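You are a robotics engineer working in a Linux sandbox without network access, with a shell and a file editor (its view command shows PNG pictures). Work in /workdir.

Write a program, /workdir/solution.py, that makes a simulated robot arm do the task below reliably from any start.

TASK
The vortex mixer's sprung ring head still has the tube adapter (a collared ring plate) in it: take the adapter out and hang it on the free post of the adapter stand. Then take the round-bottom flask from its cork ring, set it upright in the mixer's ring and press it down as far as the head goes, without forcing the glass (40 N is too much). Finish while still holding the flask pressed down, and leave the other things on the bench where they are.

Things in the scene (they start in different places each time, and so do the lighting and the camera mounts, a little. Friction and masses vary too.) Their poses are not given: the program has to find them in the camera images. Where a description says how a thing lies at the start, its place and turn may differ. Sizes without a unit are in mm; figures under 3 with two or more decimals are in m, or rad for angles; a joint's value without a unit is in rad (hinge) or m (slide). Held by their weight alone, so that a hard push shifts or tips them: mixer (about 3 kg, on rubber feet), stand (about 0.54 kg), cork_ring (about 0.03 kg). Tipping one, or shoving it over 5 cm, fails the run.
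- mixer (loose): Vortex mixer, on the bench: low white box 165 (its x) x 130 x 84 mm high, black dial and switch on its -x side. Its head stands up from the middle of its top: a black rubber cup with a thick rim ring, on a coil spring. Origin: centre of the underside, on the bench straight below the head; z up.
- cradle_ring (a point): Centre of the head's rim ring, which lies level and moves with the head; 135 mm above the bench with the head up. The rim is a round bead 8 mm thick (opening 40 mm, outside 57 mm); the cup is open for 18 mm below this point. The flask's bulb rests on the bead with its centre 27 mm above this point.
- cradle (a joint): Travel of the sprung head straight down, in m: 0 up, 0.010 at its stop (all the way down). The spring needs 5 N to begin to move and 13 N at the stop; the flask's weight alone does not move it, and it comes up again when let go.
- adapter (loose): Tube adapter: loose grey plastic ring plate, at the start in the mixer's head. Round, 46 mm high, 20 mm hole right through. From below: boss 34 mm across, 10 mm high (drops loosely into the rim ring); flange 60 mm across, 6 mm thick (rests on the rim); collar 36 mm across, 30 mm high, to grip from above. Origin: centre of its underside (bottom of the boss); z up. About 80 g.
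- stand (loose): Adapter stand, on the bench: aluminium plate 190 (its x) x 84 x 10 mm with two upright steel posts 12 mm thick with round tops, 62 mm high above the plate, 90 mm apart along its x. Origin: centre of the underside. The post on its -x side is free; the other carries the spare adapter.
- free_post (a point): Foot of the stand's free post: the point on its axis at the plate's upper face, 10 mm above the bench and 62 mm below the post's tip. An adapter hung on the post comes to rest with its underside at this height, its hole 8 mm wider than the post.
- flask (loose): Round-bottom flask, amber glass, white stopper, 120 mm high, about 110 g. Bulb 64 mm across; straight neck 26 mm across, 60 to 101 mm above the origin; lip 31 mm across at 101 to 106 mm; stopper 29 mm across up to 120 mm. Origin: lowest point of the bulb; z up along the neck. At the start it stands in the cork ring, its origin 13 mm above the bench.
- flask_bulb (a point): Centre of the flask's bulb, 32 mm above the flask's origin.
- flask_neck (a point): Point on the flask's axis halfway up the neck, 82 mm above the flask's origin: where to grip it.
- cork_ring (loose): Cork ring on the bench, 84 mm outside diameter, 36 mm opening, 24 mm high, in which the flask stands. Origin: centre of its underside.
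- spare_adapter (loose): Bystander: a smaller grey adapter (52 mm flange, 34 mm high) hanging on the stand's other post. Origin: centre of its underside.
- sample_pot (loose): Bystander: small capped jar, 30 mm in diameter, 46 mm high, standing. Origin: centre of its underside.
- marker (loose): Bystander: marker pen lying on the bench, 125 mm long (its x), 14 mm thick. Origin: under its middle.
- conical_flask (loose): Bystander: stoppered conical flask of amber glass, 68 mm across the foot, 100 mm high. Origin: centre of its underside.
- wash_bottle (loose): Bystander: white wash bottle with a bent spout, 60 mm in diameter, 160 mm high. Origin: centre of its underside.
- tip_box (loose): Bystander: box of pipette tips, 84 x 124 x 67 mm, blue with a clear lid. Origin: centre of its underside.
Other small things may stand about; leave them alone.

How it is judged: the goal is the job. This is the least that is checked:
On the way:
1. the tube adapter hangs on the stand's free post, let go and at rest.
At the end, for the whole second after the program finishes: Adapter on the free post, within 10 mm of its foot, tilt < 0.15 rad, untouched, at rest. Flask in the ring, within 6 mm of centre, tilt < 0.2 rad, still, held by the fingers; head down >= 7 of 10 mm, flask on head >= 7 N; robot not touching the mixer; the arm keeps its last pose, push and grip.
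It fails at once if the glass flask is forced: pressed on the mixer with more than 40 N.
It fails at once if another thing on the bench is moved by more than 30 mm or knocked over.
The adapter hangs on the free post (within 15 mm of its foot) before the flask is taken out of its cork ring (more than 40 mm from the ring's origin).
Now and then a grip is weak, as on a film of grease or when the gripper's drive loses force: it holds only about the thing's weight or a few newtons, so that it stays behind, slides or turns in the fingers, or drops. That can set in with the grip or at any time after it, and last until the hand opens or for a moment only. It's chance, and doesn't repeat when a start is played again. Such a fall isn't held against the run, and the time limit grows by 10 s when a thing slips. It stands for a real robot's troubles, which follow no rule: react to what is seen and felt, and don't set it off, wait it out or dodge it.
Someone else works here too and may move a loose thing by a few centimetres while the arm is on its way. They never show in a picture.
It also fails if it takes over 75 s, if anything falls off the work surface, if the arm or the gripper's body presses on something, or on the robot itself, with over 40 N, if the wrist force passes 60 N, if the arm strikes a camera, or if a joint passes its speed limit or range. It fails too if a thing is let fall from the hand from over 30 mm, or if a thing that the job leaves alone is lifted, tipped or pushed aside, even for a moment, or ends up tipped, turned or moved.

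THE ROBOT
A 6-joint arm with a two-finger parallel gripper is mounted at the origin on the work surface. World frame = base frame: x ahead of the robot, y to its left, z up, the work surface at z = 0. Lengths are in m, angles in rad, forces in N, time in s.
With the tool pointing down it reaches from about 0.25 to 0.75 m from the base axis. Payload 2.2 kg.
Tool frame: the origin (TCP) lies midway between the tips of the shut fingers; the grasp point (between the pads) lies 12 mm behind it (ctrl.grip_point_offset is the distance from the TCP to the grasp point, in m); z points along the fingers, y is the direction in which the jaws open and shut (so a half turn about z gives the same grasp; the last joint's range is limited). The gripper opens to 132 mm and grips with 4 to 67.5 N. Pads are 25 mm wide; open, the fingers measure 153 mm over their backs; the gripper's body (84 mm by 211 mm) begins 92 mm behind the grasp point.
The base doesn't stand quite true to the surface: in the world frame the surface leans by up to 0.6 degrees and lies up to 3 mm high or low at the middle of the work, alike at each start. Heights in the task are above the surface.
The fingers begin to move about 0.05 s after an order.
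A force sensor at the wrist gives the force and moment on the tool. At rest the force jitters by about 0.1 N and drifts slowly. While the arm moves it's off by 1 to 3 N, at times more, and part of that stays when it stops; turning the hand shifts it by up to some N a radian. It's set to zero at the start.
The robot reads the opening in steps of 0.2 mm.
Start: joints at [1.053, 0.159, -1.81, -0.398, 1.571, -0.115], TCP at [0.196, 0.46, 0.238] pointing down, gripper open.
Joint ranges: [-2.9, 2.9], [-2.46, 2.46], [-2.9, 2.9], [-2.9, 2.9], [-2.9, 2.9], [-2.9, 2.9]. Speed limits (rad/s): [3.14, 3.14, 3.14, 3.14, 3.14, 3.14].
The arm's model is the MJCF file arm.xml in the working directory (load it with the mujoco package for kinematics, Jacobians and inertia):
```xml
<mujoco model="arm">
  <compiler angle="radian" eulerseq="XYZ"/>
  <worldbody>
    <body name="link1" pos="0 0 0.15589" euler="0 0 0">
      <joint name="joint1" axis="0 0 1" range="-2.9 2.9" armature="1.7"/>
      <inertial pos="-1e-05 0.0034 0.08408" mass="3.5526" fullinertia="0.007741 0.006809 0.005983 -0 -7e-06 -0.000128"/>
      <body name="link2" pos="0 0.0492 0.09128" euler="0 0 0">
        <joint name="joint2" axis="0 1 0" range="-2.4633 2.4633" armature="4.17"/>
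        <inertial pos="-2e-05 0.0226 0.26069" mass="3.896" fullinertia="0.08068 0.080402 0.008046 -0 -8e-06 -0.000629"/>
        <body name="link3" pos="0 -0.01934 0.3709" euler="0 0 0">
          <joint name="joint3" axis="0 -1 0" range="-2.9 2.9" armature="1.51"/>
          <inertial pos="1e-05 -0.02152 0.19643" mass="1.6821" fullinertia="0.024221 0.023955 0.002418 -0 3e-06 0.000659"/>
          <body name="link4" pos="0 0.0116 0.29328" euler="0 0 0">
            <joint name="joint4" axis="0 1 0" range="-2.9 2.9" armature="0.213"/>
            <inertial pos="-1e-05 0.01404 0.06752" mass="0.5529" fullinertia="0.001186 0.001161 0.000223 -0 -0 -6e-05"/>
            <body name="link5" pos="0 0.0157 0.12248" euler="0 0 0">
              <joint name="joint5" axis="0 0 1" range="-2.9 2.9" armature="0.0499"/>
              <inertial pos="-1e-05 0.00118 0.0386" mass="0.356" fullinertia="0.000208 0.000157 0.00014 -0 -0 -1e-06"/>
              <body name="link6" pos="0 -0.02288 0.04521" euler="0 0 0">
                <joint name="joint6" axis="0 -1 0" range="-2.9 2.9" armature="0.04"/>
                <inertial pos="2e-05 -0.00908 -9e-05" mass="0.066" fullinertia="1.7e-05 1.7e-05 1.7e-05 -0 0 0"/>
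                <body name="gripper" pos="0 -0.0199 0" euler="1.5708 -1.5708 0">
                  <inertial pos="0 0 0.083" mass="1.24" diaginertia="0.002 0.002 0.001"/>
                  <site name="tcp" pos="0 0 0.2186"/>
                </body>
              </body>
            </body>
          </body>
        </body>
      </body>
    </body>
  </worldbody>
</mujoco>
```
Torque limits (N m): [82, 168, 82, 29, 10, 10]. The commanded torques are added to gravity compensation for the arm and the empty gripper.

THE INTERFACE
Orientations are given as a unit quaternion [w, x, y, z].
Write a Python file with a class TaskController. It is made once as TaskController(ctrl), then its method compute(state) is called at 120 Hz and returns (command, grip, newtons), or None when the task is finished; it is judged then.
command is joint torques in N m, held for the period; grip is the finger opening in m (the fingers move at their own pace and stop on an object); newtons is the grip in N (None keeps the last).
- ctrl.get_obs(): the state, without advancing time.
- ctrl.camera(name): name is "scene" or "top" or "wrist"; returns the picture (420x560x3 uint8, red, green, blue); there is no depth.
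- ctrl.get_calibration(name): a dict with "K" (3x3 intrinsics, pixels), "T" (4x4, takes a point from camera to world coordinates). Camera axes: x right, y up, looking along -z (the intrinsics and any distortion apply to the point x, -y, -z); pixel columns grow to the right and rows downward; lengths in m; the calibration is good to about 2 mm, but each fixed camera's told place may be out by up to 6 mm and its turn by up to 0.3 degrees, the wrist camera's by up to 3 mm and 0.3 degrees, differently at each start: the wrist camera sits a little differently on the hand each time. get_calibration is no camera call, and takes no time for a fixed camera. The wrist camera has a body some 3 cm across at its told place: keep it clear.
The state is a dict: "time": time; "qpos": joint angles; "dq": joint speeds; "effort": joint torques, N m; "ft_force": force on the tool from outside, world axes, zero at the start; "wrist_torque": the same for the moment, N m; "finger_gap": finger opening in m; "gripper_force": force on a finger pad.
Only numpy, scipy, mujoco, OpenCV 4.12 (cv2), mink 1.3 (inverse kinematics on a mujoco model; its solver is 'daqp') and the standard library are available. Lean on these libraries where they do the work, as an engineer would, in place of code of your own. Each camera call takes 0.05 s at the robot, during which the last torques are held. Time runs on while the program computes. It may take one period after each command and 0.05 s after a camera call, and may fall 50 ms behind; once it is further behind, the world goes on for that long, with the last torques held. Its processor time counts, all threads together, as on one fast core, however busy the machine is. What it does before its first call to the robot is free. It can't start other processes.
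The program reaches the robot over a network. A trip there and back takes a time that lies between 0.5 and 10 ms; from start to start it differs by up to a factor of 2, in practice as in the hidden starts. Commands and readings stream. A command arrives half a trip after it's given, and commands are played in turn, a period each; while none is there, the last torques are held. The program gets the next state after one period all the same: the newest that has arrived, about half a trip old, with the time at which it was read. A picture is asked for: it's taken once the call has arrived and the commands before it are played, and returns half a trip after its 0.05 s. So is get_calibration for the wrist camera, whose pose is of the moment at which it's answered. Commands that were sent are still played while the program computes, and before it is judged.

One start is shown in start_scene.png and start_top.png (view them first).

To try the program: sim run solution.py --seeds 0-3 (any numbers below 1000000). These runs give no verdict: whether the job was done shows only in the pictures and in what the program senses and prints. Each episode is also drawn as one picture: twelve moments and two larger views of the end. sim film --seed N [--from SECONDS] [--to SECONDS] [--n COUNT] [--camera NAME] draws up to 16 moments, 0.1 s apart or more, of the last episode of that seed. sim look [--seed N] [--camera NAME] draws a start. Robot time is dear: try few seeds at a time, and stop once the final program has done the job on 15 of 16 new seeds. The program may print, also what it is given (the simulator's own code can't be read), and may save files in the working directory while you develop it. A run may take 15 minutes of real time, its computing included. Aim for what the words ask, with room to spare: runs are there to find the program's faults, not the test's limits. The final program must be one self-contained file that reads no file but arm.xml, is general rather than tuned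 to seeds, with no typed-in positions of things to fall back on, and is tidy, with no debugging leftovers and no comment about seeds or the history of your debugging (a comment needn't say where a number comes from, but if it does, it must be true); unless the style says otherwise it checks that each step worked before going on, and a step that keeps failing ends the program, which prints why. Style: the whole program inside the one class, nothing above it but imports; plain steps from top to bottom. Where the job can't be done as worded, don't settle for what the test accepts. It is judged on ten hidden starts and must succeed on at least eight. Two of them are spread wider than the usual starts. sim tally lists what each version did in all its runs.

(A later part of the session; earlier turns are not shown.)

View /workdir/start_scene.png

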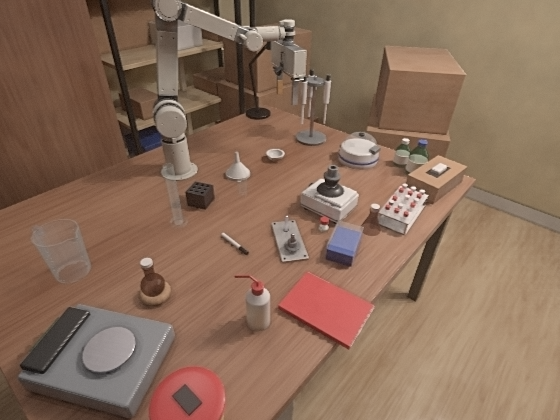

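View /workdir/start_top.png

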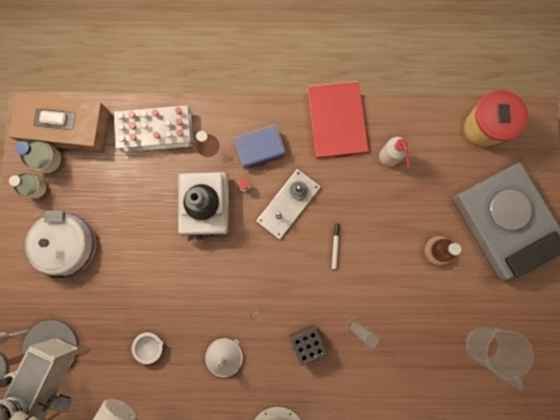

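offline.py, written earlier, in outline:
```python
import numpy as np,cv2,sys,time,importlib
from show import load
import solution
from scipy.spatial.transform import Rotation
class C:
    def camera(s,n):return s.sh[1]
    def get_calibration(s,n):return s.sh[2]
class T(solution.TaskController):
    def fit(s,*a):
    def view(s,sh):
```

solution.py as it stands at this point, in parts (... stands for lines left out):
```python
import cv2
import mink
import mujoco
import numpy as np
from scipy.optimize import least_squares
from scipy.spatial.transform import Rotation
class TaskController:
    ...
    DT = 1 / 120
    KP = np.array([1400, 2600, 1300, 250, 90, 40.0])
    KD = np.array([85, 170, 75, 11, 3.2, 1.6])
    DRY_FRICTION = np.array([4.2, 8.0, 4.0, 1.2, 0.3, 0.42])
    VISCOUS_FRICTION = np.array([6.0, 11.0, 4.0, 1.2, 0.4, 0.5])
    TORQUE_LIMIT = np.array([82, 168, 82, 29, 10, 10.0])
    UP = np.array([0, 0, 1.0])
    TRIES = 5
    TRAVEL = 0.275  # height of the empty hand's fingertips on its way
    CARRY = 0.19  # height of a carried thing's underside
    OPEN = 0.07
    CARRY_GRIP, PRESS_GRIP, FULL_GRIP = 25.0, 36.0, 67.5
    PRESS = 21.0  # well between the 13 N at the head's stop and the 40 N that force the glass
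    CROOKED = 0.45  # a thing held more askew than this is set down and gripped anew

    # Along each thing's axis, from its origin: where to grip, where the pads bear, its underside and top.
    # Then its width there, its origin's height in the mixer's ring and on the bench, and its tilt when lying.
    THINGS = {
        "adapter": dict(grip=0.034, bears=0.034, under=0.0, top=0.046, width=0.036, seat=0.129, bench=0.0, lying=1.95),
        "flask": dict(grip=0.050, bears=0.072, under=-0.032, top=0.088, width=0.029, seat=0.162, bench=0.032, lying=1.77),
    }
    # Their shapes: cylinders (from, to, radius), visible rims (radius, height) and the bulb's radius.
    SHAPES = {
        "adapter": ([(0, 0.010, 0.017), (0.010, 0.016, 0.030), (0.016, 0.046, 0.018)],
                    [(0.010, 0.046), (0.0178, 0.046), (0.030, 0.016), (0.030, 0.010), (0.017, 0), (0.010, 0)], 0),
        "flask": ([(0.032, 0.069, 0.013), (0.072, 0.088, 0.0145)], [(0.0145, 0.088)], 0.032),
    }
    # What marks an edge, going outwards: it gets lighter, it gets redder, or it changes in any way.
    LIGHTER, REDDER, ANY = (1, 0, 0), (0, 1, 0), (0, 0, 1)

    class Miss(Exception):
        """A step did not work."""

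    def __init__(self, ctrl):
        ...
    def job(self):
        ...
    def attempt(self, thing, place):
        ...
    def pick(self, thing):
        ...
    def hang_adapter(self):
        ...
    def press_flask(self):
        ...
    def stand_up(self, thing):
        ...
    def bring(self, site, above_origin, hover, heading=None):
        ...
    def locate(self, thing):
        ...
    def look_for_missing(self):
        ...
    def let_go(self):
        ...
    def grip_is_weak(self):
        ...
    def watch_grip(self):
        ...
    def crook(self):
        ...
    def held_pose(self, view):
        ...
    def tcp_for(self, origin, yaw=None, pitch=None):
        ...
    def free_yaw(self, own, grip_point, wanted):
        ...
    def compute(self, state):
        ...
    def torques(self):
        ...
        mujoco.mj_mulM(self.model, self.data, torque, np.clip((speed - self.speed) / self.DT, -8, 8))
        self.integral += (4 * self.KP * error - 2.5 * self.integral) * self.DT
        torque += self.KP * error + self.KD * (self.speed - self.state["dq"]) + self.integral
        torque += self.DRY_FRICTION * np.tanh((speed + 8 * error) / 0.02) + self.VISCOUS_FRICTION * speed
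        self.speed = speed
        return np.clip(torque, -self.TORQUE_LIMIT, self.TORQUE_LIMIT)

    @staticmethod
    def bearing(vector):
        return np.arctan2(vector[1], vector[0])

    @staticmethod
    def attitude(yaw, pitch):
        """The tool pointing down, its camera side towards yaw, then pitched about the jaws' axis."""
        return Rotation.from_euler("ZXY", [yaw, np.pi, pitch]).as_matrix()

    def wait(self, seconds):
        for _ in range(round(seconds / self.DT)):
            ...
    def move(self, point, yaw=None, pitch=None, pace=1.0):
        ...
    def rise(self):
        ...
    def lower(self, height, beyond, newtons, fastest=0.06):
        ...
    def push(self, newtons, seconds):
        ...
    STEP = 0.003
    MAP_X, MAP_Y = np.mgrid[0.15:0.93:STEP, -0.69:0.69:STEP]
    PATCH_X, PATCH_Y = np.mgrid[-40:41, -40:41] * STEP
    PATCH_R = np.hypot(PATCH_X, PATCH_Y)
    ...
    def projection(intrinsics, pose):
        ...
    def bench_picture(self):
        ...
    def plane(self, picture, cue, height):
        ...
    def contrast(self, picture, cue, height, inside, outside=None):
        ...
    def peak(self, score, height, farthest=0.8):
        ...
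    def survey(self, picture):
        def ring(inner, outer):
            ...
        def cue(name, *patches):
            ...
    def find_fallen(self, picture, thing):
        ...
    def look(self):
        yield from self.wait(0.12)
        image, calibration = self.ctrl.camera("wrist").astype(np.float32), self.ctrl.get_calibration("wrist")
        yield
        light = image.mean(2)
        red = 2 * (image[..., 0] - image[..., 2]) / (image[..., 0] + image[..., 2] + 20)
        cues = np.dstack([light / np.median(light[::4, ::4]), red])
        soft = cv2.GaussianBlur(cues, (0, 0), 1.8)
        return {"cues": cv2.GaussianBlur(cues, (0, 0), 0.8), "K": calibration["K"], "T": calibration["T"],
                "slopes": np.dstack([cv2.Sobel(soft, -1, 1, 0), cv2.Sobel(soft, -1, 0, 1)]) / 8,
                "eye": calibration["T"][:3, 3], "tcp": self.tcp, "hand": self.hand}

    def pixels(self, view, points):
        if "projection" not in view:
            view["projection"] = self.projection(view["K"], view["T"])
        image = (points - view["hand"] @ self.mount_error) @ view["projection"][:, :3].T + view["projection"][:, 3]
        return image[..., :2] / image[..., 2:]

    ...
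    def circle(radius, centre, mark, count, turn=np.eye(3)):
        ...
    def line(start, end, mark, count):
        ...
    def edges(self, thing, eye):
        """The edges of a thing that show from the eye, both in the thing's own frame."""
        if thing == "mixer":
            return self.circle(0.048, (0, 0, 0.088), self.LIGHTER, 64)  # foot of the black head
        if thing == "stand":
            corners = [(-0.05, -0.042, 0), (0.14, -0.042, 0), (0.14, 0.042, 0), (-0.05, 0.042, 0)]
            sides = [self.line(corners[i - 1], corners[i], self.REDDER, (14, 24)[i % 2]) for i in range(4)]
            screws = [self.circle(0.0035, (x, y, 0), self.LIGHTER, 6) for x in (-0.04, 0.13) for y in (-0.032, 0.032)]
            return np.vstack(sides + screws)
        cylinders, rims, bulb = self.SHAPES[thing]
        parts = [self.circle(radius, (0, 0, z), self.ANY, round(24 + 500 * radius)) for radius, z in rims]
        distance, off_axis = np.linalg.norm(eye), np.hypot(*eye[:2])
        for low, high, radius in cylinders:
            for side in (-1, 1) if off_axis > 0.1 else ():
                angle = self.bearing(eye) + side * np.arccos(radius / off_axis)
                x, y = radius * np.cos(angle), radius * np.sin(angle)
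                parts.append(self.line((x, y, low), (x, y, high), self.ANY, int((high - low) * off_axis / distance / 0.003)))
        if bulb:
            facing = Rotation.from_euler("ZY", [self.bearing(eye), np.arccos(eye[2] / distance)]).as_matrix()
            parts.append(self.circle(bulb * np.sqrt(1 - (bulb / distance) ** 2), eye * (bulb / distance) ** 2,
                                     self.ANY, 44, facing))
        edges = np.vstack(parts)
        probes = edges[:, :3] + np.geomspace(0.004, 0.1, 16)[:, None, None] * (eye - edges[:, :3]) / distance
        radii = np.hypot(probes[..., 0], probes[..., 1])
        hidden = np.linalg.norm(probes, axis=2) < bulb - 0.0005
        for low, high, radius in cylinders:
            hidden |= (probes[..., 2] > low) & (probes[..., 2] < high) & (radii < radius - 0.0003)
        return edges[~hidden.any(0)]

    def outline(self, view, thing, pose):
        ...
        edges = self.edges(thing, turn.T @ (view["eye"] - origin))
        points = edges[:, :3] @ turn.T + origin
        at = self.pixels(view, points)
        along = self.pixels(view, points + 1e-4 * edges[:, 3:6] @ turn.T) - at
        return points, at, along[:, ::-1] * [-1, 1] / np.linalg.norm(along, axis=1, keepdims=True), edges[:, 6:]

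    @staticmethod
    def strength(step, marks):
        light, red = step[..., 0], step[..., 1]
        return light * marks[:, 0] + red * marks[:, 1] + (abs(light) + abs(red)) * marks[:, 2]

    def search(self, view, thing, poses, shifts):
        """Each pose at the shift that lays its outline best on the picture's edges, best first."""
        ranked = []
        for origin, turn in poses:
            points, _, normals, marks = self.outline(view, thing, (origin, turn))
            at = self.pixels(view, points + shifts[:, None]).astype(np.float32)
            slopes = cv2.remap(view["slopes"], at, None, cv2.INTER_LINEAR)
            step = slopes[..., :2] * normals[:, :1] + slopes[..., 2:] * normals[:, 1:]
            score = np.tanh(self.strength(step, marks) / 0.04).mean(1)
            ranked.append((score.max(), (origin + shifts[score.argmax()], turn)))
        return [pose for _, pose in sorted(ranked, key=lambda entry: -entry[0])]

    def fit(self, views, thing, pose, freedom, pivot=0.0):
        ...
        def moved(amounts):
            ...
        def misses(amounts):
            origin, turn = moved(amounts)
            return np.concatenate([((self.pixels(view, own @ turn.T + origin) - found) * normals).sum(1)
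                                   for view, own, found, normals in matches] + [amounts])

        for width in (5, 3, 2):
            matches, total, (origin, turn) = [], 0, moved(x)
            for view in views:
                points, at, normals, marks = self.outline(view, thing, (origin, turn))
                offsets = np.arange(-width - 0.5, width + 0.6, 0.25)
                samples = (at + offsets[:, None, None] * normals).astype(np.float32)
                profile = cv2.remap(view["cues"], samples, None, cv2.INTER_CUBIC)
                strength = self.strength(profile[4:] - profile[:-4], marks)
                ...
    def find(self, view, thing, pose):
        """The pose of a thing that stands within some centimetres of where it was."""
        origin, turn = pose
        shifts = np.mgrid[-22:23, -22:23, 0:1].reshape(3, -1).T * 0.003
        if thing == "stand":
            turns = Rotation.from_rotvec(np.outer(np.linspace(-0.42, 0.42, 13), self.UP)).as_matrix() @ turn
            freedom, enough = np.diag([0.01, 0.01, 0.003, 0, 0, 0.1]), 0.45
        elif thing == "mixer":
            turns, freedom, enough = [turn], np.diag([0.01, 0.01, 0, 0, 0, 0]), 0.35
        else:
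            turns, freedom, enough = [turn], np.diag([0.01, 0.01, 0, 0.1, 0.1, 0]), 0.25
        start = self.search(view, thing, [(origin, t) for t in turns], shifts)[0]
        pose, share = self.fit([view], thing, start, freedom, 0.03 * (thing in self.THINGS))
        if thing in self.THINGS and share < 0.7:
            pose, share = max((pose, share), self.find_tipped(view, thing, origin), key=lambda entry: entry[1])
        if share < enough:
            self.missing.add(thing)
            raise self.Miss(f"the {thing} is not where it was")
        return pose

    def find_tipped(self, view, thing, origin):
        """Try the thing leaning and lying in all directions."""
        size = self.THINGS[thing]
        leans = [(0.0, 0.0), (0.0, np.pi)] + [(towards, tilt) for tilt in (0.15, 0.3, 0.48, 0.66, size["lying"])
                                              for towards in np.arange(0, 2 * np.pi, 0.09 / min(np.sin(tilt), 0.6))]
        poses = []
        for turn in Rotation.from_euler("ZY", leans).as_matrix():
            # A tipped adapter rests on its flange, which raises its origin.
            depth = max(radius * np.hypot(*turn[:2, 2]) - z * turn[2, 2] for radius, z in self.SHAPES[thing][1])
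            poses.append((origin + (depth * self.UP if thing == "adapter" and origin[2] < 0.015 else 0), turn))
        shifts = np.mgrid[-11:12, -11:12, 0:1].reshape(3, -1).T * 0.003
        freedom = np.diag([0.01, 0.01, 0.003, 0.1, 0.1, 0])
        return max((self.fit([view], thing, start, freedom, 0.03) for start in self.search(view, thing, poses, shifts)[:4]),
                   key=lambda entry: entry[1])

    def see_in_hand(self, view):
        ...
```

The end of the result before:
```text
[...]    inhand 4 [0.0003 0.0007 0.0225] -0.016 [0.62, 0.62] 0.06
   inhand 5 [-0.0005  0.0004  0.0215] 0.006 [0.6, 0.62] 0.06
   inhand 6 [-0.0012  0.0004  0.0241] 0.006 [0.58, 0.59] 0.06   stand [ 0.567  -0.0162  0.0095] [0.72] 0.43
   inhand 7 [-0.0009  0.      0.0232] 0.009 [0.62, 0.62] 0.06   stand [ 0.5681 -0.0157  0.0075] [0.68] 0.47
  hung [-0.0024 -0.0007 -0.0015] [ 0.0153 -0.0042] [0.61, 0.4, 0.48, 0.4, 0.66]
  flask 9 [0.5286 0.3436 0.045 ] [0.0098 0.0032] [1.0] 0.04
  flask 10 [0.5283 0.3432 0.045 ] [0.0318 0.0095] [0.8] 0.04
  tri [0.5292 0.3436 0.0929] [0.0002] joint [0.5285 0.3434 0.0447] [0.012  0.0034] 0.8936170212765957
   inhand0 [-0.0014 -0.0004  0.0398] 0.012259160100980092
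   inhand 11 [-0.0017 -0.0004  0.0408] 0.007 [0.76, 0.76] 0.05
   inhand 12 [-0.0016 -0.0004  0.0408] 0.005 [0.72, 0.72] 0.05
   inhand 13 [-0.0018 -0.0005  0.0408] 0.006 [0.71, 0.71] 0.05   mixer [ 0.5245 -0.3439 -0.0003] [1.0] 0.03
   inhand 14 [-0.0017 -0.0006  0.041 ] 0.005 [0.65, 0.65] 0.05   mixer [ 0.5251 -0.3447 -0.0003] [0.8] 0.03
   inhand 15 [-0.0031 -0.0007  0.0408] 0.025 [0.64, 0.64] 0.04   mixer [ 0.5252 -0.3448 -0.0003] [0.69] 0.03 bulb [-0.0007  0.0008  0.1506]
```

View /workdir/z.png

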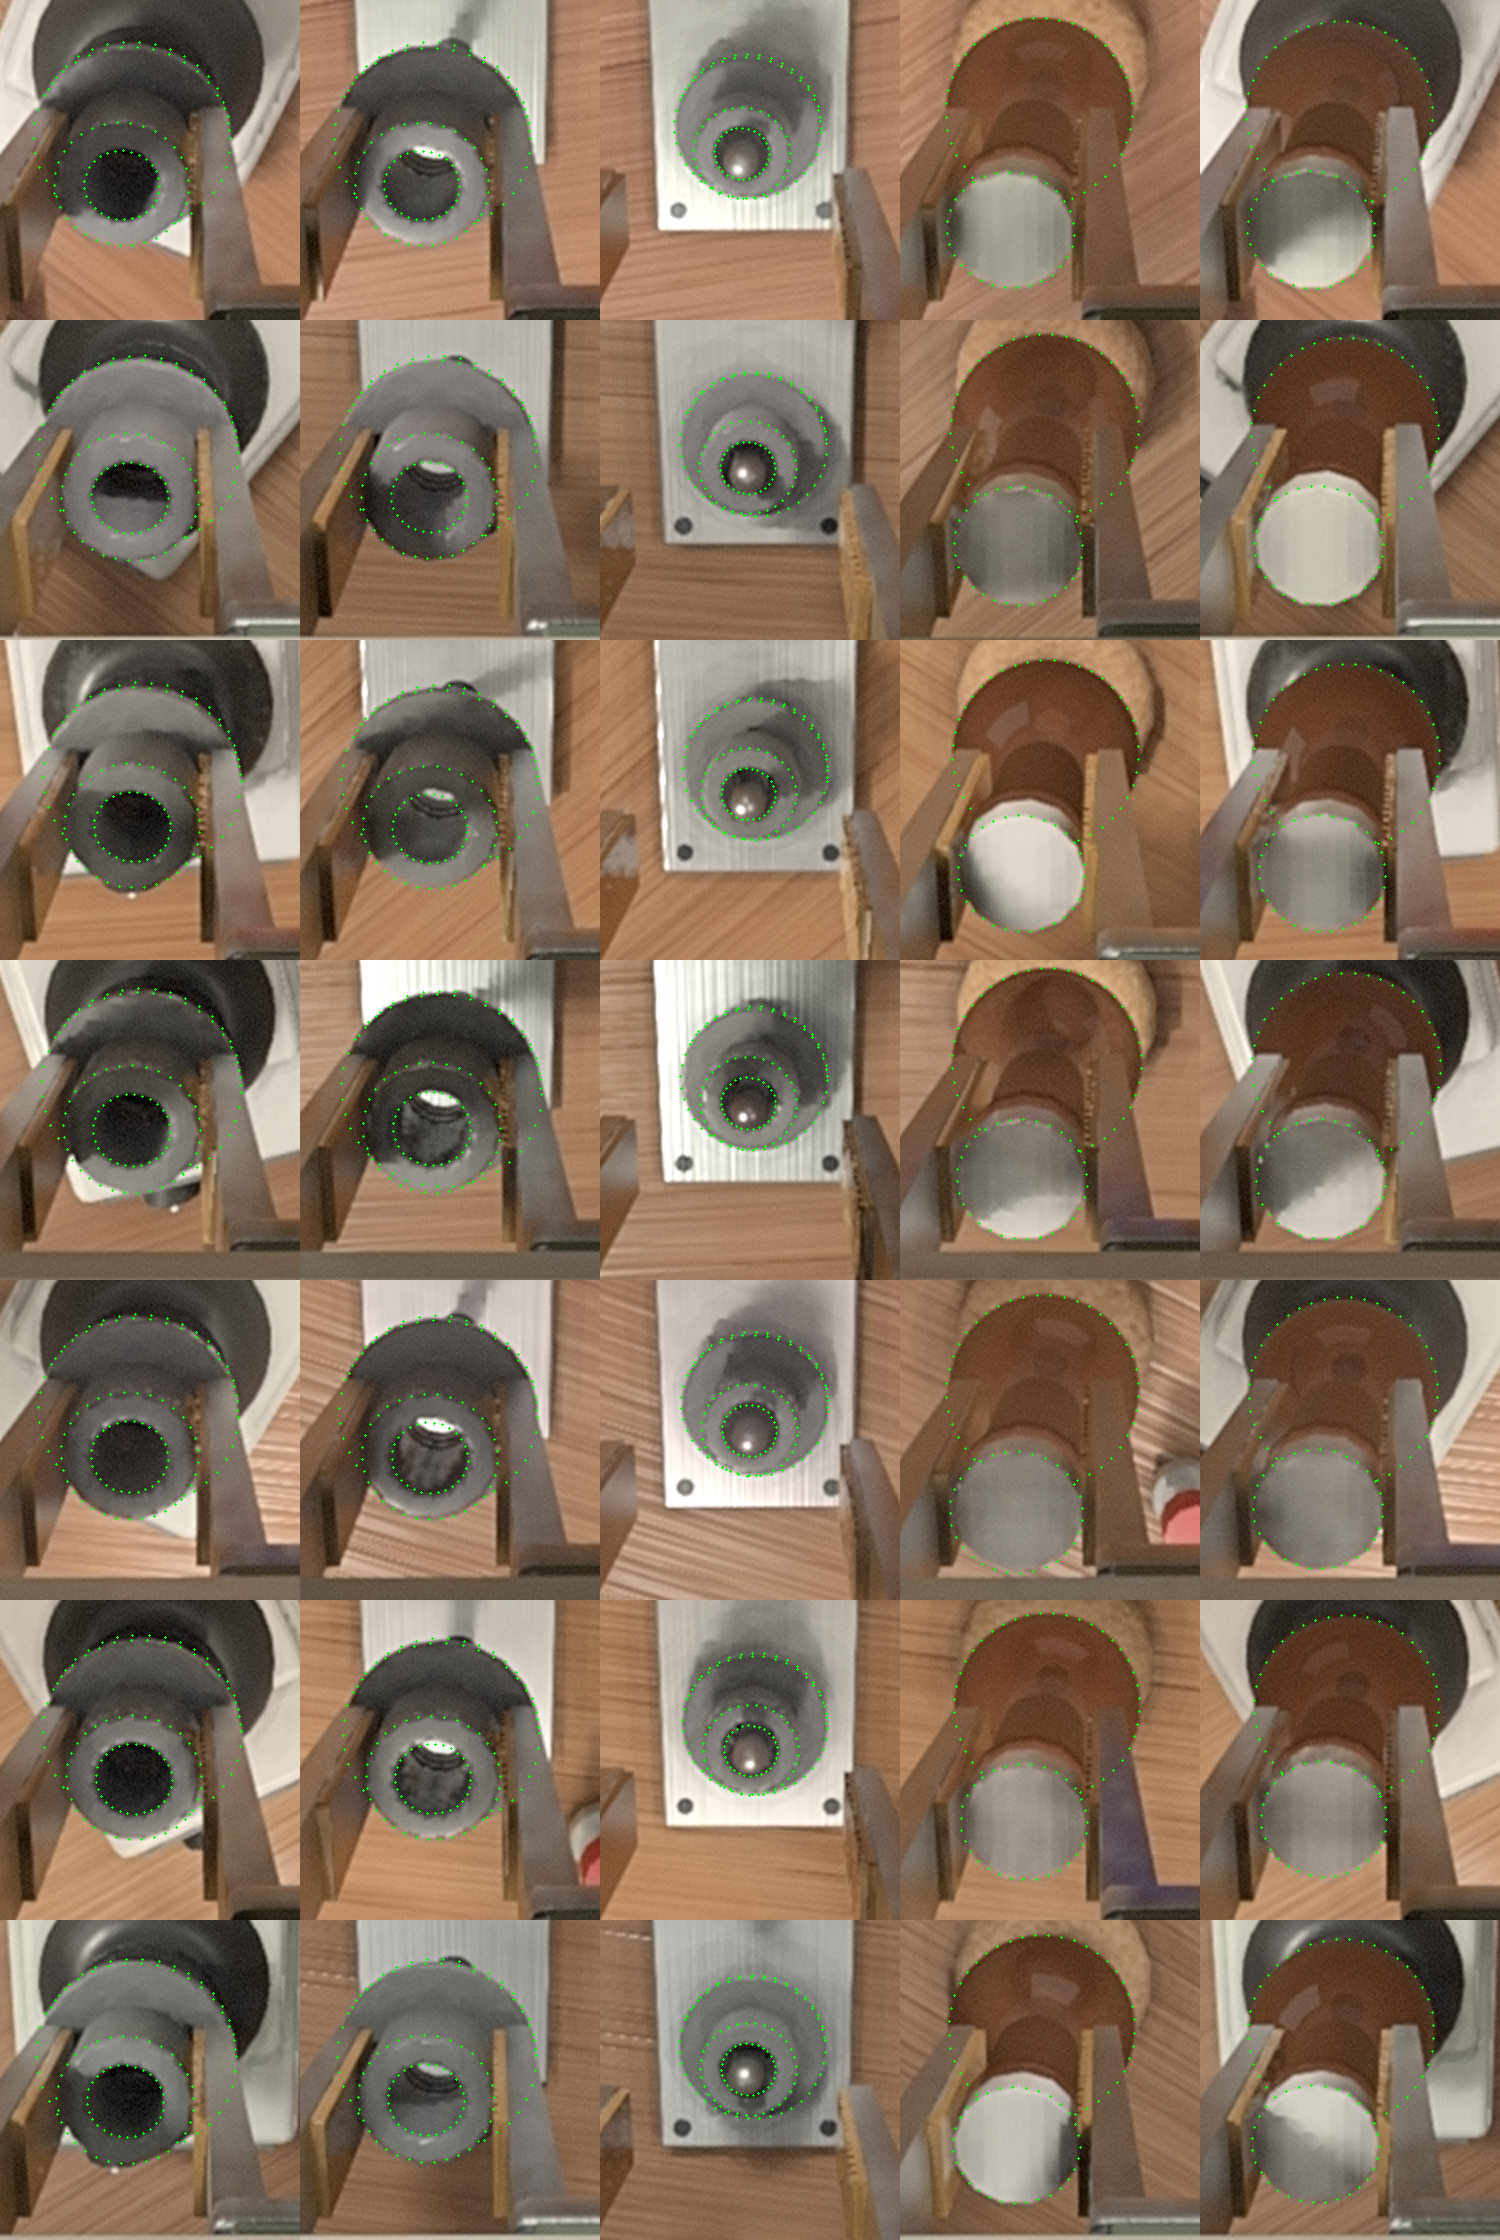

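```bash
cd /workdir; python - <<'E'
s=open('solution.py').read()
def rep(a,b):
    global s
    assert s.count(a)==1,(s.count(a),a)
    s=s.replace(a,b)
rep(s[s.index("    # Their shapes"):s.index("    # What marks")],'''    # Their shapes: cylinders (from, to, radius), rims (radius, height, facing) and the bulb's radius.
    # A rim of a face that looks up (1) or down (-1) counts only where it is part of the silhouette.
    SHAPES = {
        "adapter": ([(0, 0.010, 0.017), (0.010, 0.016, 0.030), (0.016, 0.046, 0.018)],
                    [(0.010, 0.046, 0), (0.0178, 0.046, 0), (0.030, 0.016, 1), (0.030, 0.010, -1),
                     (0.017, 0, 0), (0.010, 0, 0)], 0),
        "flask": ([(0.032, 0.069, 0.013), (0.078, 0.088, 0.014)], [(0.0145, 0.088, 1), (0.0135, 0.078, -1)], 0.032),
    }
''')
rep('''        parts = [self.circle(radius, (0, 0, z), self.ANY, round(24 + 500 * radius)) for radius, z in rims]
''','''        parts = []
        for radius, z, facing in rims:
            rim = self.circle(radius, (0, 0, z), self.ANY, round(24 + 700 * radius))
            wall_shows, face_shows = rim[:, :2] @ eye[:2] > radius**2, facing * (eye[2] - z) > 0
            parts.append(rim[wall_shows != face_shows] if facing else rim)
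''')
rep("for radius, z in self.SHAPES[thing][1])","for radius, z, _ in self.SHAPES[thing][1])")
rep('''            points, _, normals, marks = self.outline(view, thing, (origin, turn))
            at = self.pixels(view, points + shifts[:, None]).astype(np.float32)
            slopes = cv2.remap(view["slopes"], at, None, cv2.INTER_LINEAR)
            step = slopes[..., :2] * normals[:, :1] + slopes[..., 2:] * normals[:, 1:]
            score = np.tanh(self.strength(step, marks) / 0.04).mean(1)
''','''            points, _, normals, marks = self.outline(view, thing, (origin, turn))
            normals, marks = normals.astype(np.float32), marks.astype(np.float32)
            slopes = cv2.remap(view["slopes"], *self.shifted_pixels(view, points, shifts), cv2.INTER_LINEAR)
            light, red = (slopes[..., i] * normals[:, 0] + slopes[..., i + 2] * normals[:, 1] for i in (0, 1))
            score = np.tanh(self.strength(light, red, marks) / 0.04).mean(1)
''')
rep('''    def strength(step, marks):
        light, red = step[..., 0], step[..., 1]
''','''    def strength(light, red, marks):
''')
rep("strength = self.strength(profile[4:] - profile[:-4], marks)","strength = self.strength(*cv2.split(profile[4:] - profile[:-4]), marks)")
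rep(s[s.index("    def pixels("):s.index("    @staticmethod\n    def circle")],'''    def homogeneous(self, view, points):
        return (points - view["hand"] @ self.mount_error) @ view["projection"][:, :3].T + view["projection"][:, 3]

    def pixels(self, view, points):
        image = self.homogeneous(view, points)
        return image[:, :2] / image[:, 2:]

''')
rep('''            slopes = cv2.remap(view["slopes"], *self.shifted_pixels(view, points, shifts), cv2.INTER_LINEAR)
''','''            u, v, w = self.homogeneous(view, points).T.astype(np.float32)[:, None] + image_shifts[:, :, None]
            slopes = cv2.remap(view["slopes"], u / w, v / w, cv2.INTER_LINEAR)
''')
rep("        ranked = []\n",'''        ranked, image_shifts = [], (view["projection"][:, :3] @ shifts.T).astype(np.float32)
''')
rep('''        return {"cues": cv2.GaussianBlur(cues, (0, 0), 0.8), "K": calibration["K"], "T": calibration["T"],
''','''        return {"cues": cv2.GaussianBlur(cues, (0, 0), 0.8),
                "projection": self.projection(calibration["K"], calibration["T"]),
''')
rep("share < 0.7:","share < 0.6:")
open('solution.py','w').write(s)
E
cat > neg.py <<'E'
from offline import *
import pickle,glob
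rng=np.random.default_rng(0);R={}
for k in range(7):
    L,sh=load(k);t=T(C());t.ctrl.sh=sh[0];t.poses=t.survey(t.bench_picture())
    for i,things in((6,('flask','mixer')),(9,('adapter','stand','mixer')),(1,('flask','stand')),(13,('stand',))):
        v=t.view(sh[i])
        for th in things:
            p=np.r_[v['eye'][:2]+rng.normal(0,.02,2),t.poses[th][0][2] if th!='adapter' else 0];t.shares=[]
            try:t.find(v,th,(p,t.poses[th][1]))
            except t.Miss:pass
            R.setdefault((th,i),[]).append(max(t.shares))
    v=t.view(sh[6]);p=t.find(v,'stand',t.poses['stand']);R.setdefault('bare',[]).append(round(t.fit([v],'adapter',(p[0],np.eye(3)),np.diag([.003,.003,.003,.1,.1,0]),.03)[1],2))
    v=t.view(sh[8]);q=t.fit([v],'adapter',(p[0],np.eye(3)),np.diag([.003,.003,.003,.1,.1,0]),.03);R.setdefault('hung',[]).append(round(q[1],2));print(q[0][0]-p[0],q[0][1][:2,2])
for k,v in R.items():print(k,np.array(v))
E
OMP_NUM_THREADS=1 python offline.py | awk 'NR<=21 || /inhand [4-7]|inhand0|hung|bulb|tri/' | cut -c1-170; OMP_NUM_THREADS=1 python neg.py
```

```text
run 0
  adapter 1 [0.433  0.3675 0.129 ] [0.0105 0.0018] [0.87] 0.04
  adapter 2 [0.4342 0.3702 0.129 ] [0.0009 0.0089] [0.84] 0.03
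  adapter 3 [0.4335 0.3687 0.129 ] [-0.0147  0.0016] [0.73] 0.03
  tri [0.4355 0.3685 0.1643 0.0012 0.0019] [0.0002] joint [0.4354 0.3684 0.1287] [-0.0023  0.0029] 0.7886904761904762
   inhand0 [-0.0003  0.      0.0226] 0.0010685718978527192
   inhand 4 [-0.0017 -0.0001  0.0263] -0.016 [0.55, 0.5] 0.05
   inhand 5 [-0.0018 -0.      0.0261] -0.013 [0.63, 0.63] 0.07
   inhand 6 [-0.0025 -0.0004  0.0258] 0.003 [0.59, 0.59] 0.06   stand [0.5717 0.0235 0.0068] [0.7] 0.13
   inhand 7 [-0.0025 -0.0003  0.0265] -0.002 [0.53, 0.52] 0.06   stand [0.5725 0.0233 0.0073] [0.69] 0.18
  hung [ 0.0011 -0.0009  0.002 ] [-0.037   0.0255] [0.57, 0.48, 0.46, 0.41, 0.61]
  flask 9 [ 0.4115 -0.2886  0.045 ] [ 0.0058 -0.0024] [1.0] 0.02
  flask 10 [ 0.411  -0.2885  0.045 ] [ 0.0141 -0.0105] [0.92] 0.02
  tri [ 0.4117 -0.2888  0.0945] [0.0002] joint [ 0.4112 -0.2885  0.044 ] [ 0.009  -0.0058] 0.950354609929078
   inhand0 [-0.0009  0.      0.0398] 0.011134908246260414
   inhand 11 [-0.0012  0.0002  0.0387] 0.017 [0.77, 0.77] 0.05
   inhand 12 [-0.0012  0.0002  0.0386] 0.018 [0.7, 0.7] 0.05
   inhand 13 [-0.0012  0.0003  0.0385] 0.018 [0.7, 0.7] 0.05   mixer [ 0.4343  0.3688 -0.0003] [0.95] 0.02
   inhand 14 [-0.0014  0.0003  0.0385] 0.021 [0.64, 0.64] 0.05   mixer [ 0.4351  0.3689 -0.0003] [0.67] 0.02
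   inhand 15 [-0.0023  0.0003  0.0381] 0.034 [0.73, 0.69] 0.04   mixer [ 0.4354  0.3689 -0.0003] [0.72] 0.02 bulb [ 0.0001 -0.0005  0.154 ]
run 1
  tri [ 0.4399  0.3861  0.1656 -0.0003 -0.0001] [0.] joint [0.4393 0.3859 0.131 ] [0.0116 0.007 ] 0.7738095238095238
   inhand0 [-0.0008  0.0001  0.0225] 0.013767732738535862
   inhand 4 [-0.0013  0.0001  0.024 ] 0.006 [0.69, 0.69] 0.06
   inhand 5 [-0.0013  0.0001  0.0238] 0.006 [0.66, 0.66] 0.06
   inhand 6 [-0.0018 -0.0002  0.0253] 0.007 [0.53, 0.54] 0.07   stand [ 0.4573 -0.0397  0.0125] [0.78] 0.19
   inhand 7 [-0.0021 -0.0003  0.0254] 0.013 [0.51, 0.51] 0.06   stand [ 0.4575 -0.04    0.0103] [0.7] 0.14
  hung [-0.0007 -0.      0.    ] [0.0011 0.009 ] [0.76]
  tri [ 0.4737 -0.3961  0.0944] [0.0002] joint [ 0.4732 -0.3957  0.0437] [ 0.0094 -0.006 ] 0.9379310344827586
   inhand0 [-0.0011  0.0001  0.0388] 0.011410579632904446
   inhand 15 [-0.0026  0.0005  0.0365] 0.040 [0.7, 0.68] 0.04   mixer [0.4395 0.3859 0.002 ] [0.73] 0.02 bulb [-0.0002 -0.0009  0.1527]
  tri [ 0.5853 -0.0378  0.1617  0.002  -0.0012] [0.] joint [ 0.5852 -0.0381  0.1266] [0.0016 0.0119] 0.7976190476190477
   inhand0 [-0.0001  0.0004  0.0225] 0.0012551534195022246
   inhand 4 [-0.0017  0.0001  0.0254] -0.002 [0.7, 0.71] 0.05
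   inhand 5 [-0.0018  0.0001  0.0249] 0.002 [0.64, 0.64] 0.06
   inhand 6 [-0.0027 -0.0007  0.0269] -0.008 [0.57, 0.57] 0.07   stand [ 0.398  -0.3417  0.0105] [0.82] 0.15
   inhand 7 [-0.0022 -0.0007  0.0279] -0.031 [0.62, 0.63] 0.05   stand [ 0.3981 -0.3414  0.0097] [0.72] 0.14
  hung [-0.0012  0.0004 -0.0072] [0.0184 0.0371] [0.58, 0.68, 0.39, 0.59, 0.44]
  tri [0.5567 0.3752 0.0943] [0.0001] joint [0.5561 0.375  0.0433] [0.01   0.0046] 0.903448275862069
   inhand0 [-0.0009 -0.0003  0.0393] 0.011292807339531299
   inhand 15 [-0.0021 -0.0004  0.0383] 0.029 [0.65, 0.65] 0.03   mixer [ 0.5852 -0.038  -0.0024] [0.7] 0.01 bulb [-0.0004  0.0001  0.1533]
  tri [ 0.4544 -0.166   0.1619 -0.0026 -0.0013] [0.] joint [ 0.4544 -0.1664  0.1276] [-0.0019  0.0133] 0.8333333333333334
   inhand0 [-0.      0.0003  0.0219] -0.005900606020102981
   inhand 4 [-0.0007  0.      0.0245] -0.012 [0.65, 0.59] 0.06
   inhand 5 [-0.0009 -0.      0.0249] -0.011 [0.55, 0.56] 0.06
   inhand 6 [-0.0027  0.0003  0.0243] 0.039 [0.5, 0.52] 0.05   stand [0.4982 0.3383 0.01  ] [0.72] 0.12
   inhand 7 [-0.0026  0.0004  0.0241] 0.039 [0.5, 0.44] 0.06   stand [0.4973 0.3386 0.0083] [0.65] 0.15
  hung [ 0.0017 -0.0003  0.    ] [-0.0249  0.0147] [0.61]
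  tri [0.6574 0.0288 0.0925] [0.0001] joint [0.657  0.0289 0.0415] [ 0.0088 -0.0007] 0.9379310344827586
   inhand0 [-0.0009  0.      0.0372] 0.009197324289817038
   inhand 15 [-0.0027 -0.0001  0.0349] 0.045 [0.52, 0.52] 0.05   mixer [ 0.4535 -0.1672 -0.0014] [0.75] 0.02 bulb [-0.0009  0.0003  0.1533]
  tri [ 0.5753  0.078   0.1614 -0.0008 -0.0005] [0.0003] joint [0.5753 0.0782 0.1264] [-0.0016 -0.0044] 0.7470238095238095
   inhand0 [-0.0002 -0.0004  0.0214] -0.0017903514996509202
   inhand 4 [-0.0009 -0.0005  0.0222] 0.011 [0.55, 0.55] 0.05
   inhand 5 [-0.0007 -0.0004  0.0228] -0.012 [0.54, 0.58] 0.06
   inhand 6 [-0.0019 -0.0006  0.0235] 0.006 [0.51, 0.51] 0.05   stand [ 0.4982 -0.3124  0.0039] [0.71] 0.14
   inhand 7 [-0.0017 -0.0005  0.0255] -0.021 [0.51, 0.49] 0.06   stand [ 0.4992 -0.3125  0.0047] [0.73] 0.15
  hung [-0.0003  0.0003  0.    ] [-0.0352 -0.0078] [0.62]
  tri [0.5051 0.2574 0.092 ] [0.0003] joint [0.5045 0.2574 0.041 ] [0.0099 0.0013] 0.9652777777777778
   inhand0 [-0.0011 -0.0004  0.0361] 0.00978808190171578
   inhand 15 [-0.0026 -0.0005  0.0348] 0.034 [0.62, 0.62] 0.05   mixer [ 0.5748  0.0775 -0.0026] [0.7] 0.01 bulb [-0.0008  0.0002  0.1518]
  tri [ 0.5309 -0.338   0.1649 -0.     -0.0011] [0.0002] joint [ 0.531  -0.3381  0.1291] [-0.006   0.0127] 0.6845238095238095
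   inhand0 [ 0.     -0.0003  0.0232] -0.011660326070196314
   inhand 4 [-0.0009  0.0002  0.026 ] -0.025 [0.5, 0.5] 0.05
   inhand 5 [-0.0008  0.0002  0.0258] -0.029 [0.53, 0.53] 0.05
   inhand 6 [-0.0026 -0.0003  0.0274] -0.000 [0.62, 0.62] 0.06   stand [0.5454 0.2316 0.01  ] [0.71] 0.14
   inhand 7 [-0.0022 -0.0002  0.0272] -0.011 [0.53, 0.54] 0.05   stand [0.5466 0.2318 0.01  ] [0.7] 0.19
  hung [-0.0025  0.0003 -0.0058] [-0.0347 -0.0008] [0.57, 0.64, 0.58, 0.53, 0.46]
  tri [0.6456 0.0904 0.0948] [0.0002] joint [0.6451 0.0905 0.0446] [ 0.01   -0.0033] 0.9236111111111112
   inhand0 [-0.001  -0.0004  0.0414] 0.0098307574263469
   inhand 15 [-0.0018 -0.0002  0.0408] 0.029 [0.61, 0.61] 0.05   mixer [ 0.5304 -0.339   0.0001] [0.7] 0.02 bulb [-0.0001  0.0003  0.1508]
  tri [ 0.5258 -0.3441  0.1637  0.0002  0.0005] [0.0003] joint [ 0.5251 -0.3442  0.1289] [0.0191 0.0051] 0.8482142857142857
   inhand0 [-0.0008  0.0006  0.0217] 0.013569409514524204
   inhand 4 [-0.0013  0.0005  0.023 ] 0.011 [0.68, 0.65] 0.05
   inhand 5 [-0.0015  0.0003  0.0227] 0.015 [0.66, 0.66] 0.04
   inhand 6 [-0.002   0.0004  0.0235] 0.027 [0.64, 0.69] 0.04   stand [ 0.5669 -0.0163  0.0096] [0.71] 0.12
   inhand 7 [-0.0021 -0.0001  0.0233] 0.031 [0.66, 0.66] 0.05   stand [ 0.568  -0.0157  0.0075] [0.68] 0.15
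  hung [-0.0016 -0.0008  0.    ] [ 0.0065 -0.0026] [0.61]
  tri [0.5291 0.3436 0.0948] [0.0002] joint [0.5283 0.3434 0.0443] [0.0139 0.0037] 0.9310344827586207
   inhand0 [-0.0015 -0.0004  0.0401] 0.014047085319888342
   inhand 15 [-0.0028 -0.0001  0.0377] 0.045 [0.61, 0.61] 0.04   mixer [ 0.5252 -0.3448 -0.0001] [0.69] 0.01 bulb [-0.0007  0.0001  0.1535]
[-0.0007  0.0004 -0.0038] [-0.02    0.0104]
[-0.0009 -0.0004 -0.0034] [0.0025 0.0119]
[-0.0011  0.0007 -0.0081] [0.0169 0.0343]
[ 0.0005 -0.0001 -0.0024] [-0.0233  0.0148]
[-0.0004  0.0001 -0.0022] [-0.0342 -0.0044]
[-0.0013  0.0005 -0.0054] [-0.0293 -0.0034]
[-0.001  -0.0002 -0.0031] [ 0.0108 -0.0031]
('flask', 6) [0.39 0.39 0.33 0.37 0.33 0.31 0.34]
('mixer', 6) [0.08 0.11 0.14 0.19 0.23 0.14 0.2 ]
('adapter', 9) [0.4  0.42 0.45 0.4  0.4  0.41 0.4 ]
('stand', 9) [0.09 0.1  0.14 0.2  0.19 0.12 0.2 ]
('mixer', 9) [0.06 0.11 0.22 0.12 0.23 0.17 0.27]
('flask', 1) [0.41 0.49 0.47 0.4  0.4  0.47 0.48]
('stand', 1) [0.48 0.42 0.13 0.44 0.17 0.47 0.11]
('stand', 13) [0.41 0.47 0.12 0.31 0.16 0.48 0.14]
bare [0.12 0.1  0.32 0.27 0.28 0.28 0.29]
hung [0.61 0.73 0.68 0.6  0.65 0.62 0.62]
```

```bash
cd /workdir; cat > t5.py <<'E'
from offline import *
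known={0:([.4355,.3685,.1643-.034],[.0012,.0019]),1:([.4399,.3861,.1656-.034],[-.0003,-.0001]),2:([.5853,-.0378,.1617-.034],[.002,-.0012]),3:([.4544,-.166,.1619-.034],[-.0026,-.0013]),4:([.5753,.078,.1614-.034],[-.0008,-.0005]),5:([.5309,-.338,.1649-.034],[0,-.0011]),6:([.5258,-.3441,.1637-.034],[.0002,.0005])}
rows=[]
for name,r,z in(('hole',.010,.046),('collar',.018,.046),('fl_top',.03,.016),('fl_bot',.03,.010)):
  for ids in((1,2),(3,),(4,5),(6,7)):
    acc=[]
    for k in range(7):
        L,sh=load(k);t=T(C());t.mount_error[:2]=known[k][1];o=np.array(known[k][0]);h=sh[4][4].T@(o-sh[4][3]);h[1]=0
        for i in ids:
            v=t.view(sh[i]);oo=o if i<4 else v['tcp']+v['hand']@h
            a=np.arange(8)*np.pi/4;d=np.outer(np.cos(a),v['hand'][:,0])+np.outer(np.sin(a),v['hand'][:,1]);off=np.arange(-.003,.00301,.0001)
            P=oo+[0,0,z]+(r+off)[:,None,None]*d;u=t.pixels(v,P.reshape(-1,3)).reshape(len(off),8,2).astype(np.float32)
            pr=cv2.remap(v['cues'],u,None,cv2.INTER_CUBIC);g=abs(pr[6:]-pr[:-6]).sum(2);acc.append(off[g.argmax(0)+3]*1e3)
    print(name,ids,np.median(acc,0).round(1),' iqr',(np.percentile(acc,75,0)-np.percentile(acc,25,0)).round(1))
ims=[]
for k in(1,6,2):
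    L,sh=load(k);ims.append(np.hstack([cv2.resize(sh[i][1][200:330,200:330,::-1],None,fx=5,fy=5,interpolation=cv2.INTER_CUBIC) for i in(3,5,6)]))
cv2.imwrite('z.png',np.vstack(ims[:2]))
E
python t5.py
```

View /workdir/z.png

```text
hole (1, 2) [ 0.  -0.4 -0.6 -0.3 -0.1 -0.1  0.2  0.1]  iqr [1.8 1.8 1.7 1.5 0.6 0.4 0.6 0.4]
hole (3,) [-0.1  0.1 -0.1  0.2  0.2 -0.2 -0.  -0.1]  iqr [0.  0.1 0.5 0.5 0.3 0.5 0.3 0.3]
hole (4, 5) [ 0.3  0.4 -0.4  0.1  0.1 -0.2 -0.2  0.1]  iqr [0.3 0.3 1.  0.5 0.1 0.3 0.9 0.2]
hole (6, 7) [-1.6  0.4 -0.2 -0.  -0.   0.2  0.1  0.1]  iqr [0.7 0.4 1.5 0.4 0.3 0.8 0.4 0.5]
collar (1, 2) [-0.6 -1.  -1.  -0.8 -0.8 -0.7 -0.4 -0.4]  iqr [1.1 0.8 1.  1.2 0.7 1.1 0.8 0.8]
collar (3,) [-0.6 -0.9 -1.3  1.5 -1.1 -0.6 -0.9  0.7]  iqr [0.6 0.7 0.4 0.8 0.2 0.4 0.9 1. ]
collar (4, 5) [-0.6 -0.5 -1.1 -1.  -1.  -1.  -0.9  0.9]  iqr [0.8 0.8 1.5 0.2 1.3 0.6 0.6 0.4]
collar (6, 7) [-1.  -0.4 -1.  -0.9 -1.3 -1.1 -1.2  1. ]  iqr [0.8 0.6 1.  0.5 0.9 1.3 0.7 0.4]
fl_top (1, 2) [-0.4 -0.5 -0.2 -0.   0.2 -0.   0.1 -0.2]  iqr [0.3 0.9 0.7 0.7 0.4 0.8 0.4 0.5]
fl_top (3,) [ 0.6  0.3  0.3  0.4 -0.8 -1.2  2.3  0.2]  iqr [0.5 0.4 0.1 0.8 0.3 0.2 2.3 0.4]
fl_top (4, 5) [ 0.7  0.6  0.7  0.6  2.7  0.1 -2.   0.2]  iqr [0.5 0.6 0.7 1.6 0.  1.  1.  0.3]
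fl_top (6, 7) [ 0.1  0.   1.1  0.6  2.7  0.8 -1.9 -0.3]  iqr [0.2 0.4 2.3 2.1 0.4 1.5 0.9 0.7]
fl_bot (1, 2) [0.2 0.2 0.5 0.5 0.8 0.6 0.7 0.3]  iqr [0.5 0.9 0.5 0.7 0.3 0.6 0.3 0.6]
fl_bot (3,) [-0.4 -0.4  0.5  2.5  1.6  1.   0.5 -0. ]  iqr [0.6 0.8 0.2 0.8 0.4 0.2 0.7 1.3]
fl_bot (4, 5) [-0.6 -0.4  0.8  0.8 -2.2  2.5 -2.2 -0. ]  iqr [0.4 0.8 0.9 1.6 0.5 0.5 1.  0.3]
fl_bot (6, 7) [-1.3 -1.2  0.4  0.9 -2.1  2.5 -2.2 -0.7]  iqr [0.3 0.4 2.  1.6 0.8 0.5 0.6 0.4]
```

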